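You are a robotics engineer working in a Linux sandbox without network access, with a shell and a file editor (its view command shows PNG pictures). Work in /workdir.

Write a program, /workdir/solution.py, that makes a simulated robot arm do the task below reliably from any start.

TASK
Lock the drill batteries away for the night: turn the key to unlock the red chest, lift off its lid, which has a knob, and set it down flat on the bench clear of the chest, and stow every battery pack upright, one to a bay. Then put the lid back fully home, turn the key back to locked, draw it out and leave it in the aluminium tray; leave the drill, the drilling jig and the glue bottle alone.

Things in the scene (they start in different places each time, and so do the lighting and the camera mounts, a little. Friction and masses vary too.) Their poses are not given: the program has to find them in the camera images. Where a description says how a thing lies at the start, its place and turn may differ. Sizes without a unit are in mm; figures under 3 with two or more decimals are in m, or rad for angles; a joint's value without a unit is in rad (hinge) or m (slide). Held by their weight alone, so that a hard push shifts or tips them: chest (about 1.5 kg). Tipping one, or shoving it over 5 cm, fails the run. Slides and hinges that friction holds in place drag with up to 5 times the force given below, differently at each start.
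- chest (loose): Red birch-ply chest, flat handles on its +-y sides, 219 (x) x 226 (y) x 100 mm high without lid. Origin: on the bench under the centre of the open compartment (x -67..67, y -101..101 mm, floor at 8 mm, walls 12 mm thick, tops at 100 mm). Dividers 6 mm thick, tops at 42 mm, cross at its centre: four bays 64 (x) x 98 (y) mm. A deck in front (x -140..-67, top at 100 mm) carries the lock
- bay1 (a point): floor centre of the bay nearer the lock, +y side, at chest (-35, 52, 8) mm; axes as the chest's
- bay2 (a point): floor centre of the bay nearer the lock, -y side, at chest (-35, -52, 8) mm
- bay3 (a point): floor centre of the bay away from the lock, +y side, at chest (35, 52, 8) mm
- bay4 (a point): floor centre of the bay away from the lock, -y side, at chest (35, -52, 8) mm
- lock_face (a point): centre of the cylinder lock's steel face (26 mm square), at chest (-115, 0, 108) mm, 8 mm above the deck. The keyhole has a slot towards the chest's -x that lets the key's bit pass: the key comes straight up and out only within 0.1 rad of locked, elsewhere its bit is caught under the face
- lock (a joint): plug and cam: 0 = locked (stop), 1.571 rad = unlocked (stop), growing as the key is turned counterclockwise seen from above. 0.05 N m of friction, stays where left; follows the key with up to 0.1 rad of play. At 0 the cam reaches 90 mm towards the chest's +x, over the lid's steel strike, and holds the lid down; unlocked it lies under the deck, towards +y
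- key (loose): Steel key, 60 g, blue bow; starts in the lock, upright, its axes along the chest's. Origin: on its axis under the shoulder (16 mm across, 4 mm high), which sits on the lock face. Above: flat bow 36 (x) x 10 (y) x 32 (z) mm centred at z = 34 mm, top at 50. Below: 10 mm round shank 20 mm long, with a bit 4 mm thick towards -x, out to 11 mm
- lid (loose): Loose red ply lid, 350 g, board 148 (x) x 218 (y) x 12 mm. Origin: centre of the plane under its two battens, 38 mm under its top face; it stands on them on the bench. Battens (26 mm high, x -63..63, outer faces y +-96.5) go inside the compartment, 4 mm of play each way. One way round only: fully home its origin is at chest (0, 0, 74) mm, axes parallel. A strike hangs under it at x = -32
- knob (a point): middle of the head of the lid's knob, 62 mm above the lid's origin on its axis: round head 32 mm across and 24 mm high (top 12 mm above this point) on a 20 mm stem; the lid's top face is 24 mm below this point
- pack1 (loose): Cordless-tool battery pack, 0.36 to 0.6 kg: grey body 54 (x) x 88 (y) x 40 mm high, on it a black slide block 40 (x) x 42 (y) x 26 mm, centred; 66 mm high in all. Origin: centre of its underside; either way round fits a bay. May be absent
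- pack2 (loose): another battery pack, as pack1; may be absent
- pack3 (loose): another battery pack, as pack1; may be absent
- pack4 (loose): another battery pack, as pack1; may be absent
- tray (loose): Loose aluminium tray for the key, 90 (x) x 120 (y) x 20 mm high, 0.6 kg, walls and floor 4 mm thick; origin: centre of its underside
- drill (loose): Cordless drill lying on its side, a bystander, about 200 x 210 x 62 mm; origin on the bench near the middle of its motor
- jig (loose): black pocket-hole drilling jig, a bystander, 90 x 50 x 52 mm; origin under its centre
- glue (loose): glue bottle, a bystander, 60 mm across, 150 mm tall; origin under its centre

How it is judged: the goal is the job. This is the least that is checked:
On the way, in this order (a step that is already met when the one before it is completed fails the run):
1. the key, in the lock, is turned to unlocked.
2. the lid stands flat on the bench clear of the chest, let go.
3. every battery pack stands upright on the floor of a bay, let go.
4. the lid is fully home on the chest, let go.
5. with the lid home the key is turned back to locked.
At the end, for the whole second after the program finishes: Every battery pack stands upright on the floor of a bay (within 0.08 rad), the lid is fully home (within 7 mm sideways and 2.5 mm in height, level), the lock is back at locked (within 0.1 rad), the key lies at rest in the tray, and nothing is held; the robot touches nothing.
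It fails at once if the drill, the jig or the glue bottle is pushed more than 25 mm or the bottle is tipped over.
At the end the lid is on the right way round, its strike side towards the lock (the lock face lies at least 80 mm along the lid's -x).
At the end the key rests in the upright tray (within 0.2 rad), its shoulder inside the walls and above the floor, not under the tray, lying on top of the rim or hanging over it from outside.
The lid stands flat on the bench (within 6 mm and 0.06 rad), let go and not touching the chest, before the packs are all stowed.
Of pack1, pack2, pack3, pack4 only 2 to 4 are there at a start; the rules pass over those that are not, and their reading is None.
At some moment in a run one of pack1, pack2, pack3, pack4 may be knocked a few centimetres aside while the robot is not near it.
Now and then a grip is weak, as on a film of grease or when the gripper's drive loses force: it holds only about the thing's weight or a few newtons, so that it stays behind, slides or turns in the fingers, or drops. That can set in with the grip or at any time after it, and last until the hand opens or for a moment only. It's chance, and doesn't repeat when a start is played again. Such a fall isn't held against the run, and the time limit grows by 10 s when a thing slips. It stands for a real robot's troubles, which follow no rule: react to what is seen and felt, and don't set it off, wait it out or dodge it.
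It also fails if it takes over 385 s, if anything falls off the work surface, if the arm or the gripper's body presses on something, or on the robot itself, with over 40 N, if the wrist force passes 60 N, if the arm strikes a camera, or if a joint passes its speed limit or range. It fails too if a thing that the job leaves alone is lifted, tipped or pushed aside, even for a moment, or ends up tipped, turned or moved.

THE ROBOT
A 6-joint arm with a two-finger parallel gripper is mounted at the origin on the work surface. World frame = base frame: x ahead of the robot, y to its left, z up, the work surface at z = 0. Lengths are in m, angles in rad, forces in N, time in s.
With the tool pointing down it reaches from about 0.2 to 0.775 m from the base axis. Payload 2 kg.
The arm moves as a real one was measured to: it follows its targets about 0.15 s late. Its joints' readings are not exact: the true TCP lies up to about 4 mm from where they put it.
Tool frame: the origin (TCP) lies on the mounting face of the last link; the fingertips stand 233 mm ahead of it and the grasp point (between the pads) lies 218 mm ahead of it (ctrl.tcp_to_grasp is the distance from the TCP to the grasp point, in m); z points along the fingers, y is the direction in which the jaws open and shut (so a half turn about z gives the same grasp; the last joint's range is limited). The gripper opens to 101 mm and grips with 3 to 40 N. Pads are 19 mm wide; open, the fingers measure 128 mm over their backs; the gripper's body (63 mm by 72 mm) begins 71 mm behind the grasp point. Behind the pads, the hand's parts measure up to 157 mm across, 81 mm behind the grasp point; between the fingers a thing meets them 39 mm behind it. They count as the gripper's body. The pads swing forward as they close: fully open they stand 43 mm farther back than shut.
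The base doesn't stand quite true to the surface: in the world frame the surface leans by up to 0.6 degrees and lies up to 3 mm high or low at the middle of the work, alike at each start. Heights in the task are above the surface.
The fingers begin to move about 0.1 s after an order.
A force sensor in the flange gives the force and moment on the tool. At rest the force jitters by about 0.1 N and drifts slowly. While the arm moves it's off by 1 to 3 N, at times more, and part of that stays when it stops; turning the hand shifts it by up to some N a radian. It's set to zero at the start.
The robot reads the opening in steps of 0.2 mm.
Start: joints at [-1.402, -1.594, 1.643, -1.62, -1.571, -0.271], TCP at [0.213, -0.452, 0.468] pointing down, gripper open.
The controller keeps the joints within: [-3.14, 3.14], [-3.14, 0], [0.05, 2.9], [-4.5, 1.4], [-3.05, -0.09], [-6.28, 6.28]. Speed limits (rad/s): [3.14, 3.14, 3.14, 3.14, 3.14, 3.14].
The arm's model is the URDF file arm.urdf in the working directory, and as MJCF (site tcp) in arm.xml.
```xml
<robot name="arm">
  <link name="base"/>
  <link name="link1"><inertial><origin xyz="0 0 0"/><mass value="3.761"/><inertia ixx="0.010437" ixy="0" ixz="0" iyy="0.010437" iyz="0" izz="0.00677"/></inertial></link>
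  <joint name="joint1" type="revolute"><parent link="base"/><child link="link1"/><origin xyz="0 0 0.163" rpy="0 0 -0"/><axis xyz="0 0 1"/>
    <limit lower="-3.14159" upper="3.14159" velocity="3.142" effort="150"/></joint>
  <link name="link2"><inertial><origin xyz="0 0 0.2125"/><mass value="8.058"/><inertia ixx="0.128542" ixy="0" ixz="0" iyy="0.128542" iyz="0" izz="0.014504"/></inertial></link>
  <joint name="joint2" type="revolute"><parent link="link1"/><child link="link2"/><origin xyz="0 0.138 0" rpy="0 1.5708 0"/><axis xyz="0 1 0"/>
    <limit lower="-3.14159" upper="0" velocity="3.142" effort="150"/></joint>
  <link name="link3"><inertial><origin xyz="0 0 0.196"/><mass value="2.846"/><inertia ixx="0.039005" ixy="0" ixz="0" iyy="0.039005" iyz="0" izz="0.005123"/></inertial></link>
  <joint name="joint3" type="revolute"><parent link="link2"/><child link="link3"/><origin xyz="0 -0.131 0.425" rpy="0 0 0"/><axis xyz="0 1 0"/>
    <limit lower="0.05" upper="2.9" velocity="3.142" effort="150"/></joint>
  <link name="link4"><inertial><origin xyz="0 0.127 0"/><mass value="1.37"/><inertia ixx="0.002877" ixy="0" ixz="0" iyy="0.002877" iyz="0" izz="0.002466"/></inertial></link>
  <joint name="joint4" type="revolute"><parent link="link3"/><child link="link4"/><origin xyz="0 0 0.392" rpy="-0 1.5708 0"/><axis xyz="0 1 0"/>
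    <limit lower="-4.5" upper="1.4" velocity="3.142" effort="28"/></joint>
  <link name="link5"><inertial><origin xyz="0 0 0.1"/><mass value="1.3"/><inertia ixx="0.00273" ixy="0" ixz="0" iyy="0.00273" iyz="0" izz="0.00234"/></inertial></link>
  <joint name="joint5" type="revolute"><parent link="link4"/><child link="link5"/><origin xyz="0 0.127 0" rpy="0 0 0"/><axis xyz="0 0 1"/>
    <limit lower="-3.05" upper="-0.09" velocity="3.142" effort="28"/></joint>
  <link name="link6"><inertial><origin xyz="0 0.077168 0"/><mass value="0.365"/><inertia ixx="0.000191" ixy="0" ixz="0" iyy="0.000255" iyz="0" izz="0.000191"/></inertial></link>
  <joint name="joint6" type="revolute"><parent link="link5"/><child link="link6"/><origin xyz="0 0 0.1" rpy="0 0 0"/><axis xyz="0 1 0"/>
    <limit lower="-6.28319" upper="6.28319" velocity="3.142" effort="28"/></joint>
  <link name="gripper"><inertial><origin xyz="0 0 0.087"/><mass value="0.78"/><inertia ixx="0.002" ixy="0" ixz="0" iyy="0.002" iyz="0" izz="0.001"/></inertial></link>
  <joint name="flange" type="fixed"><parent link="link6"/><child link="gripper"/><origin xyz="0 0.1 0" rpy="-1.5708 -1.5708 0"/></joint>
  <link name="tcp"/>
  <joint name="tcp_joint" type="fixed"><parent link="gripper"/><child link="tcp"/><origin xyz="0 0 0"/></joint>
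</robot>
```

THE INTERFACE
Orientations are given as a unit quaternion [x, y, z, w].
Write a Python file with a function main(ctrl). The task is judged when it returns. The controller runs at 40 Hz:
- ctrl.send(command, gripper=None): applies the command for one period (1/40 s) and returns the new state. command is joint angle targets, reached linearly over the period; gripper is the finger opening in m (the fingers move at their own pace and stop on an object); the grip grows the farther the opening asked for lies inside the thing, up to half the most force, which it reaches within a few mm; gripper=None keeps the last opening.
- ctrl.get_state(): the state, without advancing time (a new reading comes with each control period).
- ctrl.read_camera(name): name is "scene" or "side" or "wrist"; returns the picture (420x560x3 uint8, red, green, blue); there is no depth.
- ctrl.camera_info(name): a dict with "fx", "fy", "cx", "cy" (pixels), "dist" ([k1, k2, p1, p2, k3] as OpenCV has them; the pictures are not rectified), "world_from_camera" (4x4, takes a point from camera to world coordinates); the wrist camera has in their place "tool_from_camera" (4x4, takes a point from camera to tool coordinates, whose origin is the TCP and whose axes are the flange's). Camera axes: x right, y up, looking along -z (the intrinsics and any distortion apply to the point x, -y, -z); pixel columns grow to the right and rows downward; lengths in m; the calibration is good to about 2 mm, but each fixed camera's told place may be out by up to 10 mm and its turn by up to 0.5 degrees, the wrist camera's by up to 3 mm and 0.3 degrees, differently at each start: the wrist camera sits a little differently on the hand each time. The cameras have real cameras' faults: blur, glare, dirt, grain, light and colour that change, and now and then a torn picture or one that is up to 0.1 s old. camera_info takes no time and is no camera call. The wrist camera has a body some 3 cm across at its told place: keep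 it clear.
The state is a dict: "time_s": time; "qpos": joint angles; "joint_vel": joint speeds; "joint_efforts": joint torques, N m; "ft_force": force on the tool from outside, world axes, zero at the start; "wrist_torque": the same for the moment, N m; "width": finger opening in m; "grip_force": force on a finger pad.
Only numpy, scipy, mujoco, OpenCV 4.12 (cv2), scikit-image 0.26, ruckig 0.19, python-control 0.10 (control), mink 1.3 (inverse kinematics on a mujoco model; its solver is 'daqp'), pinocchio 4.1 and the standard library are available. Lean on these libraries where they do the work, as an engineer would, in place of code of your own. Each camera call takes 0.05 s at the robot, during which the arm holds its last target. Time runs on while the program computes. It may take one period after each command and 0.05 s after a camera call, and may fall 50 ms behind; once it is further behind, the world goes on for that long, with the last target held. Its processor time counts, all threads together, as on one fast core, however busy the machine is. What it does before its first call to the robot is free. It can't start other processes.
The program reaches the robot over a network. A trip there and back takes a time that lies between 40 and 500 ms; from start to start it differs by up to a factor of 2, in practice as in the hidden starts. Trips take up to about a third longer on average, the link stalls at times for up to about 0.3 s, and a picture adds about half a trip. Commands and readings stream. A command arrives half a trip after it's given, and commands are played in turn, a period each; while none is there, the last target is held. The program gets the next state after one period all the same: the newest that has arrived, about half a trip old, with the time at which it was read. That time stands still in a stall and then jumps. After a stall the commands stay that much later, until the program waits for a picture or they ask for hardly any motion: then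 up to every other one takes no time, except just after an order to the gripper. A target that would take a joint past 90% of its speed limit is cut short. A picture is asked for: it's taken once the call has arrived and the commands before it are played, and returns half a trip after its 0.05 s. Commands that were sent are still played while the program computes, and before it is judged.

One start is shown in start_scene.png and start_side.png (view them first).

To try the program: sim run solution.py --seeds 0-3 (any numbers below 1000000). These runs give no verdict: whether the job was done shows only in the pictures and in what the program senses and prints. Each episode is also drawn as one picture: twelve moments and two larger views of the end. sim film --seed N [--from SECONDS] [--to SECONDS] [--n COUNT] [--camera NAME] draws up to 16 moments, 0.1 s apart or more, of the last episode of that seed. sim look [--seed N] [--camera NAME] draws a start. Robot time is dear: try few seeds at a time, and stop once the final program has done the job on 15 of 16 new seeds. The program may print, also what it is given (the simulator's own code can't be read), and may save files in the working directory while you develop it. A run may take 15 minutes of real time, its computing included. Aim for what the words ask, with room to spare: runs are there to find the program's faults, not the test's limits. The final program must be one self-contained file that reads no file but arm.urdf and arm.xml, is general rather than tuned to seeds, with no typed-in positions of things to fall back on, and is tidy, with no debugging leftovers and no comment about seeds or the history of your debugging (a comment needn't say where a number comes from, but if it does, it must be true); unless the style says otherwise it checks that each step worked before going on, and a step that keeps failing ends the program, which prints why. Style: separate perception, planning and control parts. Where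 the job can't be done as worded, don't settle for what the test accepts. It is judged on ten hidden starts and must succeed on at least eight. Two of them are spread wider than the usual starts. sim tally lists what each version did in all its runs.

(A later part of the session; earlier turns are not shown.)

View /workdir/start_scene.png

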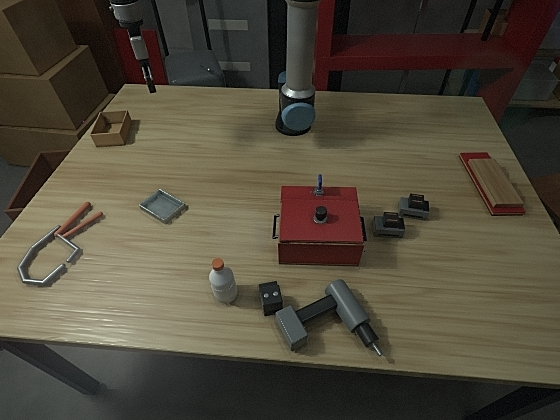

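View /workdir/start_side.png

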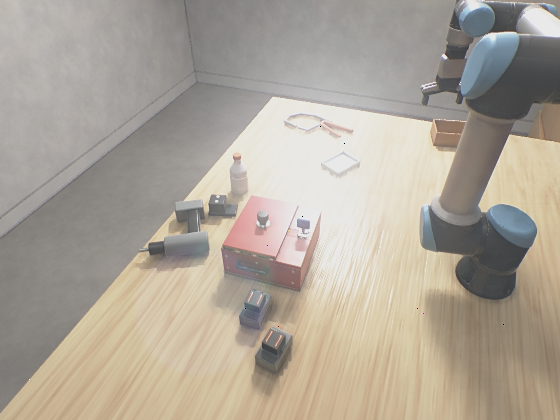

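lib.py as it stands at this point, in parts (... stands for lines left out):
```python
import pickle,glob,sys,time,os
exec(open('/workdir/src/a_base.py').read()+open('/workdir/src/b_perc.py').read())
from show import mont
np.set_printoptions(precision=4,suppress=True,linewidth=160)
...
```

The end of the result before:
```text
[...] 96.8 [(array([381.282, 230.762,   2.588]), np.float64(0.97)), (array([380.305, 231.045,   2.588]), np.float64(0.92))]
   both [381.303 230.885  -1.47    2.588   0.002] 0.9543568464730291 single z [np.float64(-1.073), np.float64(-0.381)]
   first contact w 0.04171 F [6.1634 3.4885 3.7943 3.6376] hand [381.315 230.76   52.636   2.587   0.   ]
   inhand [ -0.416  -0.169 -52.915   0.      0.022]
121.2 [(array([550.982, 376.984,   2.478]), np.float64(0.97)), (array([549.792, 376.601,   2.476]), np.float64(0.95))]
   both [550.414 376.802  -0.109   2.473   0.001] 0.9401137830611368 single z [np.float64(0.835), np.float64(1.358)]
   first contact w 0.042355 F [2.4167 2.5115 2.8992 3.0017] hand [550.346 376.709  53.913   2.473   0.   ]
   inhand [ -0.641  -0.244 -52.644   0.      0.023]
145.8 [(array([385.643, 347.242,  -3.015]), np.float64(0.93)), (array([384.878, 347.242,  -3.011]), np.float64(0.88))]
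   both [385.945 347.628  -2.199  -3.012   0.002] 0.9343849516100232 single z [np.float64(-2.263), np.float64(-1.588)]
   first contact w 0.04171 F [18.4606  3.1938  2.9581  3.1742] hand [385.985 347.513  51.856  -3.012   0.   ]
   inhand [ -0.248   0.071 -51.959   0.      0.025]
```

```bash
cd /workdir; cat solution.py > p3.py; cat >> p3.py <<'E'

def main(ctrl):
    j=Job(Robot(ctrl)); r=j.robot
    views=[r.picture(n) for n in ('scene','side')]+[j.look(h) for h in survey_poses((),(30,))]
    P=max([(s,T) for s,T in find_pack_tops(views[-1],Grid((.2,0),(.8,.6),.002),.066)],key=lambda p:p[0])[1]
    g=nearer_half_turn(P@frame(UP*.14),r.hand); r.open(.066); v=j.look(g)
    P=levelled(fit_shape(PACK,P,ON_PLANE,[v]).frame); g=nearer_half_turn(P@frame(UP*.058),r.hand); r.move(g,pace=CAREFUL); r.grip(.042)
    r.move(raised(g,.006),pace=CAREFUL); w=r.width
    for d in (-1,-.6,-.3,0,.2,.4,.6,.8,1.0,1.3):
        r.open(w+d/1000); r.wait(.7); print(d,round(r.width*1000,2),round(r.state['grip_force'],1),r.force().round(1))
    r.move(g,pace=CAREFUL); r.release(.046)
    for d in (1.5,1.0,.5,0,-.5,-1,-2,-3,-5):
        r.open(w+d/1000); r.wait(.7); print('close',d,round(r.width*1000,2),round(r.state['grip_force'],1),r.force().round(1))
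E
sim run p3.py --seeds 5
```

```text
seed 5: ran (29.19 s, 0.23 s of it while the program computed)
  peaks (forces smoothed over 0.04 s; joint_speed as a share of its limit): {'wrist_N': 5.11, 'joint_speed': 0.68}
  printed:
    -1 41.49 20.0 [ 2.4 -1.1 -4.8]
    -0.6 41.49 20.0 [ 2.4 -1.1 -4.8]
    -0.3 41.49 14.8 [ 2.4 -1.1 -4.7]
    0 41.71 9.5 [ 2.4 -1.1 -4.9]
    0.2 41.92 5.9 [ 2.3 -0.9 -4.9]
    0.4 41.92 2.1 [ 2.  -1.  -3.8]
    0.6 42.14 0.1 [ 2.  -1.  -0.7]
    0.8 42.35 0.0 [ 2.2 -1.3 -0.4]
    1.0 42.57 0.0 [ 2.2 -1.2 -0.4]
    1.3 42.78 0.0 [ 2.2 -1.2 -0.4]
    close 1.5 43.21 0.0 [ 2.6 -1.2  0.5]
    close 1.0 42.57 0.0 [ 2.7 -1.1  0.4]
    close 0.5 41.92 0.8 [ 2.2 -0.9  0.8]
    close 0 41.92 6.4 [ 1.6 -1.1  1.9]
    close -0.5 41.71 12.4 [ 1.3 -1.4  2.3]
    close -1 41.49 18.3 [ 1.  -1.5  3.6]
    close -2 41.49 18.3 [ 1.  -1.5  3.7]
    close -3 41.49 18.3 [ 1.  -1.7  3.7]
    close -5 41.49 18.3 [ 1.1 -1.4  3.6]
seed 5 drawn, picture: /workdir/pics/film_14_5.png
1 run
```

```bash
cd /workdir; python - <<'E'
def sub(s,a,b,n=1):
    assert a in s, a
    return s.replace(a,b)
# ---------- base
s=open('src/a_base.py').read(); p=open('src/c_plan.py').read()
a=p.index('def surface_points'); b=p.index('def hand_points'); sp=p[a:b]; p=p[:a]+p[b:]
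a=p.index('def distances'); b=p.index('def look_pose'); di=p[a:b]; p=p[:a]+p[b:]
di=sub(di,'nearest obstacle.','nearest obstacle, an obstacle being (frame, boxes).')
s=sub(s,'def pad_setback',sp+di+'def pad_setback')
a=s.index('# The hand frame has'); blk=s[a:]; s=s[:a]+blk
s=sub(s,'from scipy.spatial','from scipy.ndimage import gaussian_filter1d\nfrom scipy.spatial')
s=sub(s,'def gap(','''def angle_between(A, B):
    """Size of the turn from one frame to another."""
    return np.linalg.norm(cv2.Rodrigues(A[:3, :3].T @ B[:3, :3])[0])


def gap(''')
open('src/a_base.py','w').write(s)
# ---------- perception
s=open('src/b_perc.py').read()
s=sub(s,'"warm": (1, 0, 0)}','"warm": (1, 0, -0.4)}')
s=sub(s,'''np.sqrt(mix(colours, "warm") + 4)''','''np.sqrt(colours[..., 0] + 4)''')
a=s.index('class Shape'); b=s.index('    def face(self')
s=s[:a]+'''class Shape:
    """A thing as points along its edges, as solid boxes, and as patches of a known colour."""

    def __init__(self, *solids, centre=(0, 0, 0)):
        self.solids, self.centre = solids, np.array(centre, float)
        self.rows, self.patches = [], []

    def edge(self, a, b, outward, normal, colour=None, weight=1.0, outline=False, strip=0.0, spacing=0.005):
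        """An edge of a face that has more of `colour` than what lies beside it (None: any contrast).

        An outline edge counts only while the face beyond it is turned away from the camera.
        With `strip` it is the middle line of a strip that wide, which glare cannot shift."""
        a, b = np.array(a, float), np.array(b, float)
        length = np.linalg.norm(b - a)
        count = max(1, round(length / spacing))
        for share in (np.arange(count) + 0.5) / count:
            self.rows.append((a + share * (b - a), (b - a) / length, outward, normal,
                              MIXES.get(colour, (0, 0, 0)), weight, outline, strip))
        return self

    def patch(self, points, cue, weight):
        """Points at which a picture should show a cue or, with a negative weight, should not."""
        self.patches.append((np.array(points, float), cue, weight))
        return self

'''+s[b:]
s=sub(s,'''        return np.array(self.rows)
''','''        vectors = [(name, float, 3) for name in ("point", "along", "outward", "normal", "mix")]
        return np.array(self.rows, vectors + [("weight", float), ("outline", bool), ("strip", float)])
''')
a=s.index('def lid_shape'); b=s.index('def tray_shape')
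s=s[:a]+'''def lid_shape():
    board = box((-72, 76), 109, (26, 38))
    shape = Shape(board, box(11, 11, (38, 74)), box(63, (84, 96.5), (0, 26)), box(63, (-96.5, -84), (0, 26)),
                  centre=KNOB)
    shape.face(board, colour="red").disc(0.0155, 0.074, weight=0.5)
    spread = [(x, y, LID_TOP) for x in (-0.06, 0, 0.064) for y in (-0.097, -0.05, 0.05, 0.097)]
    knob = [(x, y, 0.074) for x in (-0.008, 0.008) for y in (-0.008, 0.008)]
    return shape.patch(spread, "red", 1.0).patch(knob, "dull", 0.5)


def key_shape(loose):
    bow, shank = box(16.8, 4.4, (19, 49.2)), box(4.5, 4.5, (-19, 18))
    shape = Shape(bow, shank, centre=BOW).faces(bow, colour="blue", outline=True, spacing=0.003)
    if loose:
        shape.faces(shank, outline=True, weight=0.5, spacing=0.003)
        shape.patch([(x, 0, z) for x in (-0.013, 0, 0.013) for z in (0.023, 0.045)], "blue", 1.0)
        shape.patch([(0, 0, z) for z in (-0.015, -0.006, 0.002, 0.01)], "dull", 0.3)
        shape.patch([(0, 0, z) for z in (-0.015, -0.006, 0.002)], "blue", -0.5)
    return shape


def pack_shape():
    shape = Shape(box(26, 43, (1, 39)), box(19.7, 20.7, (39, 65.7)), centre=(0, 0, 0.03))
    shape.faces(box(26.3, 43.3, (0.7, 39.3)), outline=True, weight=0.5)
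    shape.faces(box(19.7, 20.7, (39.5, 65.7)), outline=True, weight=0.5)
    for x in (-0.012, 0.012):
        shape.edge((x, -0.013, PACK_TOP), (x, 0.013, PACK_TOP), (1, 0, 0), UP, "warm", strip=0.0035,
                   spacing=0.001)
    body, block = corners(box(18, 35, (9, 31))), corners(box(12, 13, (47, 59)))
    return shape.patch(np.vstack([body, block]), "dull", 0.6)


'''+s[b:]
s=sub(s,'LID, KEY, PACK, TRAY = lid_shape(), key_shape(), pack_shape(), tray_shape()','KEY, LOOSE_KEY = key_shape(False), key_shape(True)\nLID, PACK, TRAY = lid_shape(), pack_shape(), tray_shape()')
a=s.index('def match_edges'); b=s.index('def fit_shapes')
s=s[:a]+'''def edges_in_sight(table, facing, beyond):
    """Which edge points count, given how far their own face and the next are turned to the camera."""
    return np.where(table["outline"], (facing > 0.04) & (beyond <= 0.04), facing > 0.1)


def match_edges(view, shape, T, hiders, reach):
    """Look up to `reach` pixels across each visible edge point for the edge in the picture.

    Returns the points (world), their normals in the picture, offsets, weights and trust (0..1)."""
    table, eye = shape.table, view.frame[:3, 3]
    sight = apply(inverse(T), eye) - table["point"]
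    sight /= np.linalg.norm(sight, axis=1, keepdims=True)
    table = table[edges_in_sight(table, (table["normal"] * sight).sum(1), (table["outward"] * sight).sum(1))]
    points = apply(T, table["point"])
    use = view.shows(points)
    for other, where in [(shape, T), *hiders]:
        use &= ~other.hides(where, eye, points)
    if use.sum() < 3:
        return None
    points, table = points[use], table[use]
    uv, ahead, beside = view.project(np.stack(
        [points] + [points + 1e-3 * table[name] @ T[:3, :3].T for name in ("along", "outward")]))[0]
    tangent = ahead - uv
    tangent /= np.linalg.norm(tangent, axis=1, keepdims=True) + 1e-9
    across = tangent[:, ::-1] * [1, -1]
    pixels_per_mm = ((beside - uv) * across).sum(1)
    across *= np.sign(pixels_per_mm)[:, None]

    pad = 12
    line = uv[:, None] + np.arange(-reach - pad, reach + pad + 1)[:, None] * across[:, None]
    profile = sum(cv2.remap(view.colour, (line + k * tangent[:, None]).astype(np.float32), None,
                            cv2.INTER_LINEAR, borderMode=cv2.BORDER_REPLICATE) for k in (-1.5, 0, 1.5)) / 3
    mixed = np.einsum("nsc,nc->ns", profile, table["mix"])
    strength = np.where(table["mix"].any(1)[:, None], -np.gradient(mixed, axis=1),
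                        np.linalg.norm(np.gradient(profile, axis=1), axis=2))
    strips = table["strip"] > 0
    if strips.any():
        sigma = max(1.0, 550 * np.median((table["strip"] * np.abs(pixels_per_mm))[strips]))
        ridge = gaussian_filter1d(mixed[strips] - mixed[strips].mean(1, keepdims=True), sigma, order=2)
        strength[strips] = -0.5 * sigma ** 2 * ridge

    before, middle, after = (strength[:, pad + k:pad + k + 2 * reach + 1] for k in (-1, 0, 1))
    offsets = np.arange(-reach, reach + 1)
    merit = np.where((middle >= before) & (middle >= after), middle, 0)
    merit = merit * np.exp(-0.5 * (offsets / (0.6 * reach)) ** 2)
    at = np.arange(len(points)), merit.argmax(1)
    bend = np.minimum(before[at] - 2 * middle[at] + after[at], -1e-6)
    offset = offsets[at[1]] + np.clip(0.5 * (before[at] - after[at]) / bend, -0.5, 0.5)
    noise = 1.0 + 0.015 * profile[:, pad:-pad].mean((1, 2))
    trust = np.clip(middle[at] / noise - 0.7, 0, 1) * (merit[at] > 0)
    return points, across, offset, table["weight"], trust


'''+s[b:]
s=sub(s,'''    def shows(self, points):
        uv, ahead = self.project(points)
        col, row = np.clip(uv, 0, np.array(self.clear.shape[::-1]) - 1).astype(int).T
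        return ahead & (self.clear[row, col].T > 0)
''','''    @cached_property
    def cues(self):
        """Maps, 0 to 1, of what is red, blue, and dull (grey or black rather than wood)."""
        warmth = tint(self.colour, "orange")
        wood = max(np.percentile(warmth[(self.clear > 0) & (redness(self.colour) < 0.5)], 75), 0.25)
        dull = np.clip(1.6 - 2 * warmth / wood, 0, 1) * (self.colour.min(-1) < 240)
        maps = {"red": redness(self.colour), "blue": blueness(self.colour), "dull": dull}
        return {name: cv2.GaussianBlur((cue * self.clear).astype(np.float32), (0, 0), 1.5)
                for name, cue in maps.items()}

    @cached_property
    def edge_directions(self):
        """Edge strength (0 to 1) times the cosine and the sine of twice the edge's direction."""
        gx, gy = (cv2.Sobel(np.sqrt(self.colour + 4), -1, *order) / 8 for order in ((1, 0), (0, 1)))
        xx, yy, xy = (gx * gx).sum(-1), (gy * gy).sum(-1), (gx * gy).sum(-1)
        return np.dstack([yy - xx, -2 * xy]) * (self.clear / (xx + yy + 0.1))[..., None].astype(np.float32)

    def cells(self, uv):
        """Row and column indices of pixels, those outside the picture moved onto its border."""
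        rows, cols = self.clear.shape
        return np.clip(uv[..., 1] + 0.5, 0, rows - 1).astype(int), np.clip(uv[..., 0] + 0.5, 0, cols - 1).astype(int)

    def shows(self, points):
        uv, ahead = self.project(points)
        return ahead & (self.clear[self.cells(uv)] > 0)
''')
s+='''# ---- finding things that have fallen -------------------------------------------------

def place_all(rotations, centres, points):
    """Points given about a shape's centre, for many poses at once: [pose, point, xyz]."""
    return points.astype(np.float32) @ rotations.transpose(0, 2, 1) + centres[:, None]


def likeness(shape, rotations, centres, views, blur=None):
    """How much the views look like the shape in each pose: by colour and, given `blur`, by edges."""
    score = np.zeros(len(centres))
    table = shape.table[::max(1, len(shape.table) // 90) | 1]
    for view in views:
        T = inverse(view.frame).astype(np.float32)
        R, c = T[:3, :3] @ rotations, centres @ T[:3, :3].T + T[:3, 3]
        for points, cue, weight in shape.patches:
            uv, _ = view.camera.pixels(place_all(R, c, points - shape.centre))
            score += weight * view.cues[cue][view.cells(uv)].mean(1)
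        if blur:
            points = place_all(R, c, table["point"] - shape.centre)
            sight = -points / np.linalg.norm(points, axis=2, keepdims=True)
            along, outward, normal = (place_all(R, 0 * c, table[name]) for name in ("along", "outward", "normal"))
            seen = edges_in_sight(table, (normal * sight).sum(2), (outward * sight).sum(2))
            dx, dy = (along[..., k] * points[..., 2] - along[..., 2] * points[..., k] for k in (0, 1))
            directions = cv2.GaussianBlur(view.edge_directions, (0, 0), blur) * np.sqrt(blur)
            cos, sin = np.moveaxis(directions[view.cells(view.camera.pixels(points)[0])], -1, 0)
            agreement = (cos * (dx * dx - dy * dy) + sin * 2 * dx * dy) / (dx * dx + dy * dy + 1e-12)
            score += 1.5 * (agreement * seen).sum(1) / np.maximum(seen.sum(1), 10)
    return score / len(views)


def hunt(shape, rotations, centres, views, obstacles, hiders=()):
    """The best fit of a thing near any of many seed poses, by an annealed random search.

    Poses that reach into the obstacles count against themselves."""
    random = np.random.default_rng(0)
    rotations, centres = rotations.astype(np.float32), centres.astype(np.float32)
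    outline = np.vstack([surface_points(shape.solids, 0.06), shape.centre]) - shape.centre
    size = np.linalg.norm(outline, axis=1).max()
    keep = np.argsort(-likeness(shape, rotations, centres, views))[:12000]
    rotations, centres = rotations[keep], centres[keep]

    def merit(R, c, blur):
        score = likeness(shape, R, c, views, blur)
        best = np.argsort(-score)[:2500]
        depth = -distances(place_all(R[best], c[best], outline), obstacles).min(1)
        score[best] += 10 - 40 * np.clip(depth - 0.004, 0, 0.02)
        return score

    for blur, stride, count in ((5, 0.006, 150), (4, 0.005, 80), (3, 0.004, 50), (3, 0.003, 30),
                                (2, 0.002, 20), (2, 0.0015, 12), (1.5, 0.001, 8)):
        order, keep = np.argsort(-merit(rotations, centres, blur)), []
        marks = place_all(rotations, centres, corners(box(1, 1, 1))[[0, 3, 5]] * 500 * size)
        while len(order) and len(keep) < count:
            keep.append(order[0])
            order = order[np.abs(marks[order] - marks[order[0]]).max((1, 2)) > 0.007]
        rotations, centres = rotations[keep], centres[keep]
        if count > 8:
            copies = 2400 // count
            steps = random.normal(size=(len(keep), copies, 6)) * stride * random.random((len(keep), copies, 1))
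            steps[:, 0] = 0
            steps = steps.reshape(-1, 6)
            turns = Rotation.from_rotvec(steps[:, 3:] * 2 / size).as_matrix()
            rotations = (turns @ np.repeat(rotations, copies, 0)).astype(np.float32)
            centres = (np.repeat(centres, copies, 0) + steps[:, :3]).astype(np.float32)

    fits = []
    for R, c in zip(rotations, centres):
        guess = frame(c - R @ shape.centre)
        guess[:3, :3] = Rotation.from_matrix(R).as_matrix()
        fits.append(fit_shape(shape, guess, FREE / 2, views, hiders, reaches=(7, 5, 4, 3, 2)))
    R = np.array([fit.frame[:3, :3] for fit in fits], np.float32)
    c = np.array([apply(fit.frame, shape.centre) for fit in fits], np.float32)
    return fits[np.argmax(merit(R, c, 1.5) + [fit.support for fit in fits])]


def cue_spots(views, cue, around, radius, heights, cell, most):
    """The points of a block of space at which the views agree best on a cue, and how well."""
    xy = Grid.around(around, radius, cell).xy.reshape(-1, 2)
    points = np.vstack([np.column_stack([xy, np.full(len(xy), height)]) for height in heights])
    score = np.mean([view.cues[cue][view.cells(view.project(points)[0])] for view in views], 0)
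    best = np.argsort(-score)[:most]
    return points[best], score[best]


def every_pairing(rotations, centres):
    return np.tile(rotations, (len(centres), 1, 1)), np.repeat(centres, len(rotations), 0)


def spun(tilts, yaws):
    """Rotation matrices: each of the tilts (rotation vectors) followed by each of the yaws."""
    return np.array([(frame(yaw=yaw) @ turned(tilt))[:3, :3] for tilt in tilts for yaw in yaws])


def hunt_lid(views, last, floor, obstacles):
    """A fallen lid. It cannot have spun far, which tells its two long sides apart."""
    xy = Grid.around(last[:3, 3], 0.16, 0.008).xy.reshape(-1, 2)
    knobs = np.vstack([np.column_stack([xy, np.full(len(xy), floor + z)]) for z in np.arange(0.06, 0.2, 0.012)])
    ring = 0.04 * np.array([[np.cos(a), np.sin(a), -0.9] for a in np.arange(6) * np.pi / 3])
    score = sum(view.cues["dull"][view.cells(view.project(knobs)[0])]
                * view.cues["red"][view.cells(view.project(knobs[:, None] + ring)[0])].mean(1) for view in views)
    tilts = [(x, y, 0) for x in (0, 0.2, -0.2, 0.45, -0.45) for y in (0, 0.25, -0.25, 0.55, -0.55)]
    rotations = spun(tilts, yaw_of(last) + np.arange(-1.2, 1.21, 0.15))
    seeds = every_pairing(rotations, knobs[np.argsort(-score)[:60]] - UP * 0.012)
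    return hunt(LID, *seeds, views, obstacles)


def hunt_key(views, around, radius, floor, obstacles):
    """A key that lies somewhere, or None if nothing blue is there."""
    spots, score = cue_spots(views, "blue", around, radius, floor + np.arange(0.005, 0.165, 0.005), 0.005, 12)
    if score[0] < 0.4:
        return None
    tilts = [(np.pi / 2, 0, 0), (1.2, 0, 0), (1.9, 0, 0), (0, np.pi / 2, 0), (0, 1.3, 0), (0, 0, 0)]
    return hunt(LOOSE_KEY, *every_pairing(spun(tilts, np.radians(np.arange(0, 360, 12))), spots), views, obstacles)


def hunt_pack(views, around, floor, obstacles, hiders):
    """A pack that stands, leans or lies on the bench, or in or on the chest."""
    spots, score = cue_spots(views, "dull", around, 0.17, floor + np.arange(0.028, 0.145, 0.011), 0.009, 6000)
    spots = spots[(score > 0.45) & (distances(spots, obstacles) > 0.012)][:900]
    if not len(spots):
        return None
    leaning = [(0.45, 0, 0), (0, 0.55, 0), (0, 1.05, 0), (0, np.pi / 2, 0), (np.pi / 2, 0, 0)]
    rotations = np.vstack([spun([(0, 0, 0), (np.pi, 0, 0)], np.radians(np.arange(0, 180, 15))),
                           spun(leaning, np.radians(np.arange(0, 360, 15)))])
    return hunt(PACK, *every_pairing(rotations, spots), views, obstacles, hiders)


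'''
open('src/b_perc.py','w').write(s)
# ---------- planning
p=sub(p,'''# Obstacles are (frame, boxes); these are the boxes that are not those of the edge models.''','''# Boxes for keeping clear of things.''')
p=sub(p,'PACK_BLOCK = box(27, 44, (0, 66))\n','')
p=sub(p,'ARM_BASE = box(110, 110, (0, 400))\n','ARM_BASE = box(110, 110, (0, 400))\nBENCH_TOP = box(2000, 2000, (-500, 0))\nMOST_LEAN = 0.87\n')
a=p.index('def choose_bay')
p=p[:a]+'''def choose_bay(empty, packs_left, pack_in_chest_frame):
    """Of as many bays as are needed on the pack's side, the farthest: no pack passes over another."""
    side = np.sign(pack_in_chest_frame[1]) or 1.0
    ranked = sorted(empty, key=lambda k: (-side * BAYS[k][1], -BAYS[k][0]))
    return ranked[:max(packs_left, 1)][-1]


def hand_room(hand, openings, obstacles):
    """Least distance from the hand, at each of these openings, to the obstacles."""
    return distances(apply(hand, np.vstack([hand_points(opening) for opening in openings])), obstacles).min()


def grasps_on(thing, grips, own_boxes, obstacles, spare):
    """Ways to grip a thing that lies anyhow, as (hand frame, size), where the hand fits.

    A grip is (centre, index of the axis across which the jaws close, size), in the thing's frame."""
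    found = []
    for centre, axis, size in grips:
        jaws = thing[:3, axis]
        if abs(jaws[2]) > 0.6:
            continue
        up = (UP - jaws[2] * jaws) / np.sqrt(1 - jaws[2] ** 2)
        upright = frame(apply(thing, centre))
        upright[:3, :3] = np.column_stack([np.cross(jaws, up), jaws, up])
        square = np.arctan2(thing[:3, 2] @ upright[:3, 0], thing[:3, 2] @ up)
        for lean, flip in itertools.product((0, square, 0.4, -0.4, 0.8, -0.8), (0, np.pi)):
            for back in (-0.004, 0.0, 0.004, 0.008, 0.012):
                hand = upright @ turned([0, lean, 0]) @ frame(UP * (back - pad_setback(size)), flip)
                if (tilt_of(hand) < MOST_LEAN and hand_room(hand, [size + 0.004], [(thing, own_boxes)]) > 0.0015
                        and hand_room(hand, [size, size + spare], obstacles) > 0.001
                        and hand_room(hand @ frame(UP * 0.03), [size + spare], obstacles) > 0.001):
                    found.append((hand, size))
                    break
    return found


def key_rests(tray):
    """Key frames just above the tray's floor: lying along it, or leaning so as to topple along it."""
    rests = []
    for way in (np.pi / 2, -np.pi / 2):
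        along = tray @ frame(UP * TRAY_FLOOR, way)
        for roll in np.arange(4) * np.pi / 2:
            height = 0.020 if abs(np.cos(roll)) > 0.5 else 0.012
            rests.append(along @ turned([0, np.pi / 2, 0], [-0.016, 0, height]) @ frame(yaw=roll))
        for lean, roll in itertools.product((0.75, 0.55, 0.35), (0, np.pi)):
            rests.append(along @ turned([0, lean, 0], [-0.038, 0, 0.010]) @ frame(UP * 0.020, roll))
    return rests


def pack_rests(spot):
    """Pack frames on the bench at a spot: upright, on a side or on an end, turned every way."""
    lying = [frame()] + [turned([0, way * np.pi / 2, 0], [-way * 0.03, 0, 0.027]) for way in (1, -1)]
    lying += [turned([way * np.pi / 2, 0, 0], [0, way * 0.03, 0.044]) for way in (1, -1)]
    return [spot @ frame(yaw=yaw) @ rest for rest in lying for yaw in np.arange(8) * np.pi / 4]


'''
p=sub(p,'def hand_points(','@cache\ndef hand_points(')
open('src/c_plan.py','w').write(p)
s=open('src/a_base.py').read(); s=sub(s,'import cached_property','import cache, cached_property'); open('src/a_base.py','w').write(s)
# ---------- control
s=open('src/d_ctrl.py').read()
s=sub(s,'EASED_SQUEEZE = 0.0012\n','')
s=sub(s,'''        self.open(self.width - EASED_SQUEEZE)
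''','''        if self.state["grip_force"] > 15:
            self.open(self.width - 0.0001)
''')
s=sub(s,'''gripping=False):
        """Move through hand frames. A change of force above the limit ends the move and the step."""
        rest = self.force()

        def stop():
            return np.linalg.norm(self.force(2) - rest) > limit or (gripping and not self.gripping)
''','''gripping=False):
        """Move through hand frames. A change of force above the limit ends the move and the step."""
        before = self.force()

        def stop():
            force = self.force(2)
            rising = np.linalg.norm(force) > np.linalg.norm(before)
            return (rising and np.linalg.norm(force - before) > limit) or (gripping and not self.gripping)
''')
s=sub(s,'''        return self.state["grip_force"] > 0.3 or self.width > self.opening + 0.002''','''        return self.state["grip_force"] > 0.3''')
s=sub(s,'''        return q is not None and q[2] > 0.35''','''        return q is not None and q[2] > 0.35 and abs(q[4] + np.pi / 2) < 1.1''')
open('src/d_ctrl.py','w').write(s)
E
cat > src/e_job.py <<'E'
# ======================================================================================
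# The job
# ======================================================================================

TRIES = 6
CHEST_MIDDLE = np.array([-0.03, 0.0, CHEST_TOP])
CREEP = 0.0025
KEY_OVERTURN = 0.34  # takes up the lock's play and the give of the fingers
PACK_GRASP = UP * 0.057


@dataclass
class Load:
    """A thing in the hand: its shape, its width between the pads, and its frame in the hand's."""
    shape: Shape
    size: float
    in_hand: np.ndarray

    def hand_for(self, goal):
        return goal @ inverse(self.in_hand)


class Job:
    """What is known of the scene, and the steps that change it."""

    def __init__(self, robot):
        self.robot = robot
        self.chest = self.lid = self.tray = self.glue = self.bare_bench = None
        self.packs, self.stowed, self.pack_count = [], {}, 0
        self.pack_last_at = None
        self.key_angle = 0.0
        self.key_last_at = None
        self.load = None

    def run(self):
        self.attempt("survey the bench", self.survey)
        self.attempt("measure the chest", self.calibrate)
        self.attempt("unlock the chest", lambda: self.turn_key(UNLOCKED))
        self.attempt("set the lid aside", self.set_lid_aside)
        self.attempt("look into the chest", self.see_bays)
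        while self.attempt("count the packs", self.packs_remain):
            self.attempt("stow a pack", self.stow_pack)
        self.attempt("put the lid home", self.put_lid_home)
        self.attempt("measure the tray", self.see_tray)
        self.attempt("lock the chest", lambda: self.turn_key(0.0))
        self.attempt("leave the key in the tray", self.leave_key)

    def note(self, text):
        print(f"{self.robot.time:5.1f} s  {text}")

    def attempt(self, what, step):
        for _ in range(TRIES):
            try:
                result = step()
                self.note(f"done: {what}")
                return result
            except Failure as failure:
                reason = failure
                self.note(f"failed to {what}: {reason}")
                self.back_off()
        raise Failure(f"could not {what} in {TRIES} tries: {reason}")

    def back_off(self):
        """Put down whatever is still held, right where it is, and draw the hand up."""
        robot = self.robot
        if robot.gripping:
            robot.ease()
            robot.wait(0.5)
            if self.load:
                robot.feel([(max(self.underside() - self.floor, 0.0) + 0.004, 0.012)])
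            robot.release(robot.width + 0.008)
        self.let_go()
        self.withdraw()

    def withdraw(self):
        """Draw the hand back along its own axis, then stand it upright above everything."""
        hand = self.robot.hand
        if tilt_of(hand) > 0.02:
            back = hand @ frame(UP * 0.06)
            up = raised(back, max(CRUISE_HEIGHT - back[2, 3], 0.0))
            self.robot.move(back, up, levelled(up), limit=30.0)
        elif hand[2, 3] < CRUISE_HEIGHT - 0.001:
            self.robot.move(raised(hand, CRUISE_HEIGHT - hand[2, 3]), limit=30.0)

    # ---- knowledge of the scene ------------------------------------------------------

    @property
    def floor(self):
        return 0.0 if self.chest is None else self.chest[2, 3]

    def obstacles(self, but=None, hollow=False):
        """Everything but the thing of shape `but`; chest and tray as blocks or, hollow, as walls."""
        chest = list(OPEN_CHEST.solids) if hollow else [CHEST_BLOCK]
        things = [(self.chest, chest + HANDLES + [KEY_IN_LOCK] * (but is not KEY)),
                  (self.tray, TRAY.solids if hollow else [TRAY_BLOCK]), (np.eye(4), [ARM_BASE])]
        things += [(pack, PACK.solids) for pack in [*self.packs, *self.stowed.values()]]
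        things += [(self.lid, LID_BLOCKS)] * (but is not LID)
        things += [(frame(UP * (self.floor - 0.003)), [BENCH_TOP])] * hollow
        return things + [(self.glue, [GLUE_BLOCK])] * (self.glue is not None)

    def look(self, hand):
        self.robot.travel(hand)
        return self.robot.picture()

    def look_twice(self, target, yaw, height):
        """Two pictures from places side by side, which between them show how high things are."""
        yaw = yaw_of(nearer_half_turn(frame(yaw=yaw), self.robot.hand))
        self.withdraw()
        self.robot.open(FULL_OPENING)
        return [self.look(look_pose(target, yaw, height, aside)) for aside in (-0.04, 0.04)]

    def look_around(self, target):
        """Pictures of a place from three sides."""
        self.withdraw()
        self.robot.open(FULL_OPENING)
        target = np.array([*target[:2], self.floor + 0.06])
        target[:2] *= np.clip(np.hypot(*target[:2]), 0.34, 0.66) / np.hypot(*target[:2])
        first = yaw_of(self.robot.hand)
        return [self.look(look_pose(target, first + k * 2.1, 0.27)) for k in range(3)]

    def survey(self):
        fixed = [self.robot.picture(name) for name in ("scene", "side")]
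        views = [self.look(hand) for hand in survey_poses((-55, 0, 55), (45, 15, -15, -45))]
        guess = find_chest(views + fixed)
        chest, lid = fit_shapes([Fit(SHUT_CHEST, guess, LEVEL), Fit(LID, guess @ frame(LID_HOME), LEVEL)],
                                views, reaches=(14, 10, 7, 5, 3, 2))
        self.chest, self.lid = levelled(chest.frame), levelled(lid.frame)
        self.tray = find_tray(views, self.floor)
        self.packs = find_packs(views, self.floor)
        self.glue = find_glue(views + fixed)
        self.bare_bench = find_bare_bench(views + fixed, self.floor)

    def calibrate(self):
        """See the chest from all four sides: that fixes both it and the wrist camera's mount."""
        first = round(wrap(yaw_of(self.robot.hand) - yaw_of(self.chest)) / (np.pi / 2))
        views = [self.look(look_pose(apply(self.chest, CHEST_MIDDLE),
                                     yaw_of(self.chest) + (first + k) * np.pi / 2, 0.2)) for k in range(4)]
        camera = self.robot.cameras["wrist"]
        told = camera.mount
        fits = fit_shapes([Fit(SHUT_CHEST, self.chest, LEVEL), Fit(LID, self.lid, LEVEL)], views,
                          reaches=(14, 10, 7, 5, 3, 3, 2), calibrate=True)
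        if min(fit.support for fit in fits) < 0.5:
            camera.mount = told
            self.survey()
            raise Failure("the chest's edges do not match the pictures")
        self.chest, self.lid = (levelled(fit.frame) for fit in fits)

    def follow_chest(self, views, shape):
        """Update the chest's place, which a turn of the key or a touch may have changed a little."""
        hiders = [(LID, self.lid)] + [(PACK, pack) for pack in self.stowed.values()]
        guesses = [self.chest @ frame([x, y, 0]) for x in (0, 0.012, -0.012) for y in (0, 0.012, -0.012)]
        fit = best_fit(shape, guesses, ON_PLANE, views, hiders, enough=0.6)
        if fit.support < 0.4:
            raise Failure("the chest's edges do not match the picture")
        self.chest = levelled(fit.frame)

    def best_hand(self, options):
        """The first of (hand frame, ...) options that the arm reaches, also from above."""
        reaches = self.robot.kinematics.reaches
        for option in options:
            if reaches(option[0]) and reaches(raised(option[0], 0.14)):
                return option
        raise Failure("the hand does not fit there")

    # ---- picking up and setting down -------------------------------------------------

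    def underside(self):
        outline = np.vstack([corners(solid) for solid in self.load.shape.solids])
        return apply(self.robot.hand @ self.load.in_hand, outline)[:, 2].min()

    def height_over(self, goal):
        return (self.robot.hand @ self.load.in_hand)[2, 3] - goal[2, 3]

    def let_go(self):
        """Note where the load left the hand."""
        if self.load:
            where = self.robot.hand @ self.load.in_hand
            if self.load.shape is LID:
                self.lid = where
            elif self.load.shape is PACK:
                self.pack_last_at = where[:3, 3]
            else:
                self.key_last_at = where[:3, 3]
        self.load = None

    def pick(self, shape, thing, grasp, size, spare, by_touch=False):
        """Grip a thing. By touch, the fingertips first feel for the surface that it lies on."""
        robot = self.robot
        robot.open(size + spare)
        robot.travel(grasp @ frame(UP * 0.05))
        robot.await_fingers()
        if by_touch:
            swing = pad_setback(size + spare) - pad_setback(size)
            robot.move(raised(grasp, 0.003), pace=CAREFUL, limit=8.0)
            if robot.feel([(0.011 + swing, CREEP)]):
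                robot.move(raised(robot.hand, swing + 0.0015), pace=CAREFUL)
            else:
                robot.move(grasp, pace=CAREFUL)
        else:
            robot.move(grasp, pace=CAREFUL, limit=8.0)
        robot.grip(size)
        self.load = Load(shape, size, inverse(grasp) @ thing)

    def test_lift(self):
        """Lift the load a little and see that it came along."""
        self.robot.move(raised(self.robot.hand, 0.012), pace=CAREFUL, gripping=True)
        if self.inspect():
            raise Failure("it slid in the fingers")

    def inspect(self):
        """Look at the load, note where it now is in the hand, and say whether it has slipped."""
        load = self.load
        for _ in range(2):
            seen = measure_in_hand(self.robot.picture(), load.shape, load.in_hand)
            if not self.robot.gripping:
                raise Failure("it slipped out of the fingers")
            if seen is not None:
                break
        else:
            raise Failure("it is not to be made out in the hand")
        shift = seen[:3, 3] - load.in_hand[:3, 3]
        print("INSPECT", np.round(shift * 1000, 1), round(angle_between(seen, load.in_hand), 3))
        slipped = (np.hypot(*shift[:2]) > 0.003 or not -0.003 < shift[2] < 0.007
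                   or angle_between(seen, load.in_hand) > (0.03 if load.shape is LID else 0.07))
        if slipped:
            load.in_hand = seen
        return slipped

    def carry(self, goal):
        """Bring the load to a place above its goal frame."""
        load = self.load
        vias = [apply(self.chest, [x, y, 0]) for x in (0.0, 0.04) for y in (0.16, -0.16)]
        outline = apply(load.in_hand, surface_points(load.shape.solids, 0.025))
        route = plan_carry(self.robot.hand, load.hand_for(goal), np.vstack([outline, hand_points(load.size)]),
                           self.obstacles(but=load.shape), vias, self.floor)
        self.robot.move(*route, pace=LADEN, gripping=True)

    def line_up(self, goal, least_height):
        """Look at the load and, if it has slipped, move the hand so that it hangs true again."""
        if self.inspect():
            self.note("it has moved in the fingers")
            hand = self.load.hand_for(raised(goal, max(self.height_over(goal), least_height)))
            if tilt_of(hand) > 0.4:
                raise Failure("it hangs too crooked")
            self.robot.move(hand, pace=CAREFUL, gripping=True)

    def lower(self, goal, doubt, ledges=()):
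        """Lower the load until it touches, slowly where it might; say whether it reached the goal.

        `doubt` is how far off the goal's height may be; ledges are heights at which it could catch."""
        robot = self.robot

        def legs_to(end):
            height, legs = self.height_over(goal), []
            for ledge in ledges:
                if end < ledge < height - 0.003:
                    legs += [(height - ledge - 0.003, 0.06), (0.006, 0.01)]
                    height = ledge - 0.003
            return legs + [(max(height - end, 0.0), 0.06)]

        if self.height_over(goal) < 0.06 or not robot.feel(legs_to(0.045)):
            robot.ease()
            robot.feel(legs_to(doubt + 0.005) + [(0.005, 0.012), (2 * doubt + 0.003, CREEP)])
        print("SHORT", round(1000 * self.height_over(goal), 1), robot.state["grip_force"])
        return self.height_over(goal) < doubt + 0.008 or not robot.gripping

    def put_down(self, spare=0.007):
        self.robot.release(self.load.size + spare)
        self.let_go()

    def insert(self, goal, ledges):
        """Set the load down into the chest; if it catches, try again a little to one side."""
        clear = ledges[0] + 0.014
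        for shift in ([0, 0], [0.003, 0], [-0.003, 0], [0, 0.003], [0, -0.003]):
            aim = goal @ frame([*shift, 0])
            if any(shift):
                self.note("it caught on the way in")
                self.robot.open(self.load.size - 0.012)
                self.robot.move(raised(self.robot.hand, clear - self.height_over(goal)),
                                self.load.hand_for(raised(aim, clear)), pace=CAREFUL, gripping=True)
            self.line_up(aim, clear)
            if self.lower(aim, 0.003, ledges):
                return self.put_down()
        raise Failure("it does not go in")

    # ---- the key ---------------------------------------------------------------------

    def see_key_in_lock(self):
        """Look at the lock from above and note the key's angle."""
        robot = self.robot
        over = nearer_half_turn(self.chest @ frame(LOCK_FACE + BOW + UP * 0.08, self.key_angle), robot.hand)
        robot.open(0.04)
        view = self.look(over)
        self.follow_chest([view], SHUT_CHEST)
        angle = measure_key_angle(view, self.chest, self.key_angle)
        if angle is None:
            raise Failure("the key is not to be seen in the lock")
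        self.key_angle = angle

    def grip_bow(self, angle):
        grasp = nearer_half_turn(self.chest @ frame(LOCK_FACE + BOW, angle), self.robot.hand)
        self.robot.move(raised(grasp, 0.04), grasp, pace=CAREFUL, limit=8.0)
        self.robot.grip(0.010)
        return grasp

    def turn_key(self, goal):
        """Turn the key on past the goal, until the lock's stop twists back harder than its friction."""
        robot = self.robot
        way = 1 if goal == UNLOCKED else -1
        self.see_key_in_lock()
        grasp = self.grip_bow(self.key_angle)
        robot.move(grasp @ frame(yaw=goal + way * KEY_OVERTURN - self.key_angle), pace=CAREFUL, limit=28.0)
        self.key_angle = goal
        loaded, width = robot.torque()[2], robot.width
        robot.release(0.04)
        torque = way * (robot.torque(3)[2] - loaded)
        self.see_key_in_lock()
        print("KEY", self.key_angle, torque, width)
        if torque < 0.26 or width > 0.013 or abs(self.key_angle - goal) > 0.2:
            raise Failure(f"no stop was felt ({torque:.2f} N m); the key stands at {self.key_angle:.2f} rad")

    def draw_key(self):
        robot = self.robot
        if gap(robot.hand[:, 3], apply(self.chest, LOCK_FACE)) > 0.01 or robot.opening < 0.03:
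            self.see_key_in_lock()
        grasp = self.grip_bow(0.0)
        if robot.feel([(-0.004, 0.004), (-0.03, 0.03)], push=8.0):
            robot.move(grasp, pace=CAREFUL)
            robot.release(0.04)
            self.turn_key(0.0)
            raise Failure("the key was caught in the lock")
        self.load = Load(KEY, 0.010, inverse(grasp) @ self.chest @ frame(LOCK_FACE))

    def find_loose_key(self, views):
        obstacles = self.obstacles(but=KEY, hollow=True)
        fit = hunt_key(views, self.key_last_at, 0.2, self.floor, obstacles)
        if fit is None:
            views = [self.look(hand) for hand in survey_poses((-55, -15, 25), (15, -15, -45))]
            self.key_last_at = find_blue_spot(views, self.floor)
            raise Failure("the key is not where it was let go")
        print("HUNTKEY", fit.support, np.round(inverse(self.tray) @ fit.frame, 3))
        self.key_last_at = apply(fit.frame, BOW)
        return fit.frame

    def key_is_in_tray(self, key):
        in_tray = inverse(self.tray) @ key
        shoulder, bow = in_tray[:3, 3], apply(in_tray, BOW)
        return all(abs(x) < 0.041 and abs(y) < 0.056 and z < 0.032 for x, y, z in (shoulder, bow))

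    def pick_loose_key(self, key):
        if gap(key[:, 3], apply(self.chest, LOCK_FACE)) < 0.012 and tilt_of(key) < 0.3:
            self.key_last_at = None
            return self.draw_key()
        options = grasps_on(key, [(BOW, 0, 0.036), (BOW, 1, 0.010)], KEY.solids,
                            self.obstacles(but=KEY, hollow=True), 0.014)
        options.sort(key=lambda option: tilt_of(option[0]) + 0.02 * angle_between(option[0], self.robot.hand))
        grasp, size = self.best_hand(options)
        self.pick(KEY, key, grasp, size, 0.014, by_touch=size > 0.02)

    def see_tray(self):
        views = self.look_twice(self.tray[:3, 3], yaw_of(self.robot.hand), 0.2)
        fit = fit_shape(TRAY, self.tray, LEVEL, views, reaches=(14, 10, 7, 5, 3, 2))
        print("TRAY", fit.support, (fit.frame - self.tray)[:3, 3])
        if fit.support < 0.4:
            self.tray = find_tray(views, self.floor)
            raise Failure("the tray has moved")
        self.tray = levelled(fit.frame)

    def leave_key(self):
        robot = self.robot
        if self.key_last_at is None:
            self.draw_key()
        else:
            key = self.find_loose_key(self.look_around(self.key_last_at))
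            if self.key_is_in_tray(key):
                return
            self.pick_loose_key(key)
        obstacles = self.obstacles(but=KEY, hollow=True)
        options = [(self.load.hand_for(rest), rest) for rest in key_rests(self.tray)]
        options = [(hand, rest) for hand, rest in options if tilt_of(hand) < MOST_LEAN
                   and hand_room(hand, [self.load.size + 0.012], obstacles) > 0.002
                   and hand_room(hand, [self.load.size], self.obstacles(but=KEY)[2:]) > 0.015]
        options.sort(key=lambda option: -tilt_of(option[1]) - 0.1 * option[0][2, 0]
                     + 0.01 * angle_between(option[0], robot.hand))
        _, rest = self.best_hand(options)
        self.carry(rest)
        robot.ease()
        robot.feel([(self.height_over(rest) - 0.01, 0.08), (0.01, 0.01)])
        self.put_down(0.012)
        key = self.find_loose_key(self.look_twice(self.tray[:3, 3], yaw_of(robot.hand), 0.2))
        if not self.key_is_in_tray(key):
            raise Failure("the key does not lie in the tray")

    # ---- the lid ---------------------------------------------------------------------

    def see_lid(self):
        """Measure the lid where it should be, or else search for it. Returns the views."""
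        views = self.look_twice(apply(self.lid, UP * LID_TOP), yaw_of(self.lid), 0.17)
        fit = fit_shape(LID, self.lid, FREE, views, reaches=(14, 10, 7, 5, 3, 2))
        print("LID", fit.support, (fit.frame - self.lid)[:3, 3], tilt_of(fit.frame))
        if fit.support < 0.7:
            views = self.look_around(self.lid[:3, 3])
            fit = hunt_lid(views, self.lid, self.floor, self.obstacles(but=LID, hollow=True))
            print("HUNTLID", fit.support, np.round(inverse(self.chest) @ fit.frame, 3))
            if fit.support < 0.55:
                raise Failure("the lid is not to be found")
        self.lid = fit.frame
        if gap(self.lid[:, 3], self.chest[:, 3]) < 0.06:
            self.follow_chest(views, SHUT_CHEST)

    def pick_lid(self):
        lid = self.lid if tilt_of(self.lid) > 0.03 else levelled(self.lid)
        grasp = nearer_half_turn(lid @ frame(KNOB - UP * 0.003), self.robot.hand)
        self.pick(LID, lid, grasp, 0.032, 0.02)
        self.test_lift()

    def lid_is_aside(self):
        outline = apply(self.lid, surface_points(LID_BLOCKS[:1]))
        return (tilt_of(self.lid) < 0.04 and abs(self.lid[2, 3] - self.floor) < 0.008
                and distances(outline, [(self.chest, [CHEST_BLOCK, *HANDLES])]).min() > 0.015
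                and distances(outline, [(pack, PACK.solids) for pack in self.packs]).min() > 0.015)

    def lid_is_home(self):
        offset = inverse(self.chest @ frame(LID_HOME)) @ self.lid
        return (np.abs(offset[:2, 3]).max() < 0.0055 and abs(offset[2, 3]) < 0.004
                and tilt_of(offset) < 0.03 and abs(yaw_of(offset)) < 0.1)

    def free_spot(self, half_x, half_y, yaw, near, but):
        round_packs = [(pack, [box(70, 80, (0, 66))]) for pack in self.packs]
        outline = surface_points([box(half_x, half_y, 0)], 0.03)
        spot = choose_spot(outline, yaw, near, self.bare_bench, self.obstacles(but) + round_packs, 0.06)
        return raised(spot, self.floor)

    def set_lid_aside(self):
        self.see_lid()
        if not self.lid_is_aside():
            spot = self.free_spot(76, 109, yaw_of(self.chest), self.chest[:3, 3], LID)
            self.pick_lid()
            self.carry(spot)
            self.line_up(spot, 0.03)
            self.lower(spot, 0.004)
            self.put_down(0.012)
            self.see_lid()
        if not self.lid_is_aside():
            raise Failure("the lid does not stand flat and clear of the chest")

    def put_lid_home(self):
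        self.see_lid()
        if not self.lid_is_home():
            self.pick_lid()
            home = self.chest @ frame(LID_HOME)
            self.carry(home)
            self.insert(home, [CHEST_TOP - LID_HOME[2]])
            self.see_lid()
        if not self.lid_is_home():
            raise Failure("the lid is not fully home")

    # ---- the packs -------------------------------------------------------------------

    def see_bays(self):
        """Look into the chest and note which bays have a pack standing in them."""
        yaw = yaw_of(nearer_half_turn(self.chest, self.robot.hand))
        self.withdraw()
        self.robot.open(FULL_OPENING)
        view = self.look(look_pose(apply(self.chest, [-0.01, 0, CHEST_TOP]), yaw, 0.17))
        self.follow_chest([view], OPEN_CHEST)
        self.stowed = find_stowed(view, self.chest)
        print("BAYS", list(self.stowed))

    def sweep_for_packs(self):
        views = [self.look(hand) for hand in survey_poses((), (-30, 0, 30, 58)) + survey_poses((40, -10), ())]
        self.packs = [pack for pack in find_packs(views, self.floor)
                      if distances(pack[:3, 3], [(self.chest, [CHEST_BLOCK])]) > 0.01]

    def packs_remain(self):
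        if len(self.stowed) < len(BAYS) and not self.packs:
            self.sweep_for_packs()
        self.pack_count = min(max(self.pack_count, len(self.stowed) + len(self.packs)), len(BAYS))
        return len(self.stowed) < self.pack_count

    def measure_pack(self, expected):
        """Look closely at an upright pack on the bench, which may have been knocked aside."""
        robot = self.robot
        robot.open(0.062)
        grasp = nearer_half_turn(expected @ frame(PACK_GRASP), robot.hand)
        first = self.look(raised(grasp, 0.18) @ frame([0.02, 0.07, 0]))
        others = [pack for pack in self.packs if pack is not expected]
        found = [T for _, T in find_pack_tops(first, Grid.around(expected[:3, 3], 0.12, 0.0015), self.floor + PACK_TOP)
                 if all(gap(T[:, 3], pack[:, 3]) > 0.03 for pack in others)
                 and distances(T[:3, 3], [(self.chest, [CHEST_BLOCK])]) > 0.01]
        for guess in sorted(found, key=lambda T: gap(T[:, 3], expected[:, 3])):
            guess = fit_shape(PACK, guess, ON_PLANE, [first]).frame
            second = self.look(nearer_half_turn(levelled(guess) @ frame(UP * 0.14), robot.hand))
            fit = fit_shape(PACK, guess, LEVEL, [first, second])
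            print("PACK", fit.support, (fit.frame - expected)[:3, 3])
            if fit.support > 0.55 and abs(fit.frame[2, 3] - self.floor) < 0.012:
                return levelled(fit.frame)
        return None

    def recover_pack(self):
        """Find the pack that went astray and get it standing upright on the bench."""
        views = self.look_around(self.pack_last_at)
        hiders = [(OPEN_CHEST, self.chest), (LID, self.lid)]
        hiders += [(PACK, pack) for pack in [*self.packs, *self.stowed.values()]]
        fit = hunt_pack(views, self.pack_last_at, self.floor, self.obstacles(hollow=True), hiders)
        if fit is not None:
            print("HUNTPACK", fit.support, np.round(inverse(self.chest) @ fit.frame, 3))
        if fit is None or fit.support < 0.4:
            self.sweep_for_packs()
            if len(self.packs) + len(self.stowed) >= self.pack_count:
                self.pack_last_at = None
            raise Failure("a pack is missing")
        pack = fit.frame
        self.pack_last_at = apply(pack, PACK.centre)
        if tilt_of(pack) > 0.1 or abs(pack[2, 3] - self.floor) > 0.01:
            pack = self.shift_pack(pack)
            if tilt_of(pack) > 0.1:
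                return self.recover_pack()
        self.packs.append(levelled(pack))
        self.pack_last_at = None

    def shift_pack(self, pack):
        """Move a pack to a free spot, turning it as near to upright as the hand's lean allows."""
        obstacles = self.obstacles(hollow=True)
        grips = [(UP * 0.055, 1, 0.042), (UP * 0.055, 0, 0.040), (UP * 0.02, 0, 0.054), (UP * 0.02, 2, 0.040)]
        options = grasps_on(pack, grips, PACK.solids, obstacles, 0.012)
        options.sort(key=lambda option: tilt_of(inverse(pack) @ option[0]) + 0.3 * tilt_of(option[0])
                     + 0.02 * angle_between(option[0], self.robot.hand))
        grasp, size = self.best_hand(options)
        in_hand = inverse(grasp) @ pack
        spot = self.free_spot(60, 60, 0.0, pack[:3, 3], None)
        options = [(rest @ inverse(in_hand), rest) for rest in pack_rests(spot)]
        options = [(hand, rest) for hand, rest in options
                   if tilt_of(hand) < MOST_LEAN + 0.05 and hand_room(hand, [size + 0.012], obstacles) > 0.004]
        options.sort(key=lambda option: tilt_of(option[1]) + 0.1 * angle_between(option[0], grasp))
        _, rest = self.best_hand(options)
        self.pick(PACK, pack, grasp, size, 0.012)
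        self.carry(rest)
        self.robot.feel([(self.height_over(rest) - 0.012, 0.05), (0.018, 0.004)])
        self.put_down(0.012)
        self.withdraw()
        return rest

    def stow_pack(self):
        """Get one more pack into a bay."""
        before = len(self.stowed)
        if self.pack_last_at is not None:
            self.see_bays()
            if len(self.stowed) + len(self.packs) < self.pack_count:
                self.recover_pack()
            self.pack_last_at = None
            if len(self.stowed) > before:
                return
        if not self.packs:
            self.sweep_for_packs()
            raise Failure("a pack is missing")
        expected = min(self.packs, key=lambda pack: gap(pack[:, 3], self.chest[:, 3]))
        pack = self.measure_pack(expected)
        others = [other for other in self.packs if other is not expected]
        if pack is None:
            self.packs, self.pack_last_at = others, expected[:3, 3]
            raise Failure("no pack stands where one stood")
        self.packs = others + [pack]
        self.pick(PACK, pack, nearer_half_turn(pack @ frame(PACK_GRASP), self.robot.hand), 0.042, 0.02)
        self.test_lift()
        self.packs = others
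        empty = [k for k in range(len(BAYS)) if k not in self.stowed]
        bay = BAYS[choose_bay(empty, self.pack_count - before, apply(inverse(self.chest), pack[:3, 3]))]
        goal = nearer_half_turn(self.chest @ frame(bay), pack)
        self.carry(goal)
        try:
            self.insert(goal, [CHEST_TOP - bay[2], DIVIDER_TOP - bay[2]])
        except Failure:
            if self.robot.gripping:
                self.carry(pack)
            raise
        self.see_bays()
        if len(self.stowed) <= before:
            raise Failure("the pack does not stand in its bay")
        self.pack_last_at = None


def main(ctrl):
    try:
        Job(Robot(ctrl)).run()
    except Failure as failure:
        print(f"Stopped: {failure}")
E
python - <<'E'
s=open('/workdir/src/b_perc.py').read()
s=s.replace('''# ---- finding things that have fallen''','''def find_stowed(view, chest):
    """The frames of the packs that stand upright on the floor of a bay, by the bay's index."""
    stowed = {}
    slack = np.array([0.005, 0.005, 0.001, 0.02, 0.02, 0.1])
    grid = Grid.around(chest[:3, 3], 0.13, 0.0015)
    for _, top in find_pack_tops(view, grid, chest[2, 3] + BAYS[0][2] + PACK_TOP):
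        fit = fit_shape(PACK, top, slack, [view], [(OPEN_CHEST, chest)], reaches=(5, 4, 3, 2))
        local = inverse(chest) @ fit.frame
        print("BAY", round(fit.support, 2), np.round(1000 * local[:3, 3], 1), round(tilt_of(local), 3))
        for k, bay in enumerate(BAYS):
            if (fit.support > 0.6 and np.abs(local[:3, 3] - bay).max() < 0.0075 and tilt_of(local) < 0.06
                    and abs(wrap(yaw_of(local), np.pi)) < 0.2):
                stowed[k] = fit.frame
    return stowed


# ---- finding things that have fallen''')
s=s.replace('''def every_pairing''','''def find_blue_spot(views, floor):
    """Roughly where on the bench the key's bow lies."""
    grid = Grid(*BENCH, 0.004)
    blue = cv2.blur(grid.average(views, floor + 0.01, blueness)[0], (4, 4))
    found = grid.peaks([blue], [0.0], 0.15, 0.1, 1)
    if not found:
        raise Failure("the key is nowhere to be seen")
    return np.append(found[0][1], floor)


def every_pairing''')
open('/workdir/src/b_perc.py','w').write(s)
E
sed -i "s/ if k not in('robot','bare_bench')/ if k not in('robot','bare_bench','load')/" harness.py
python t4.py; sh build.sh; time sim run dev.py --seeds 0,3,6,7
```

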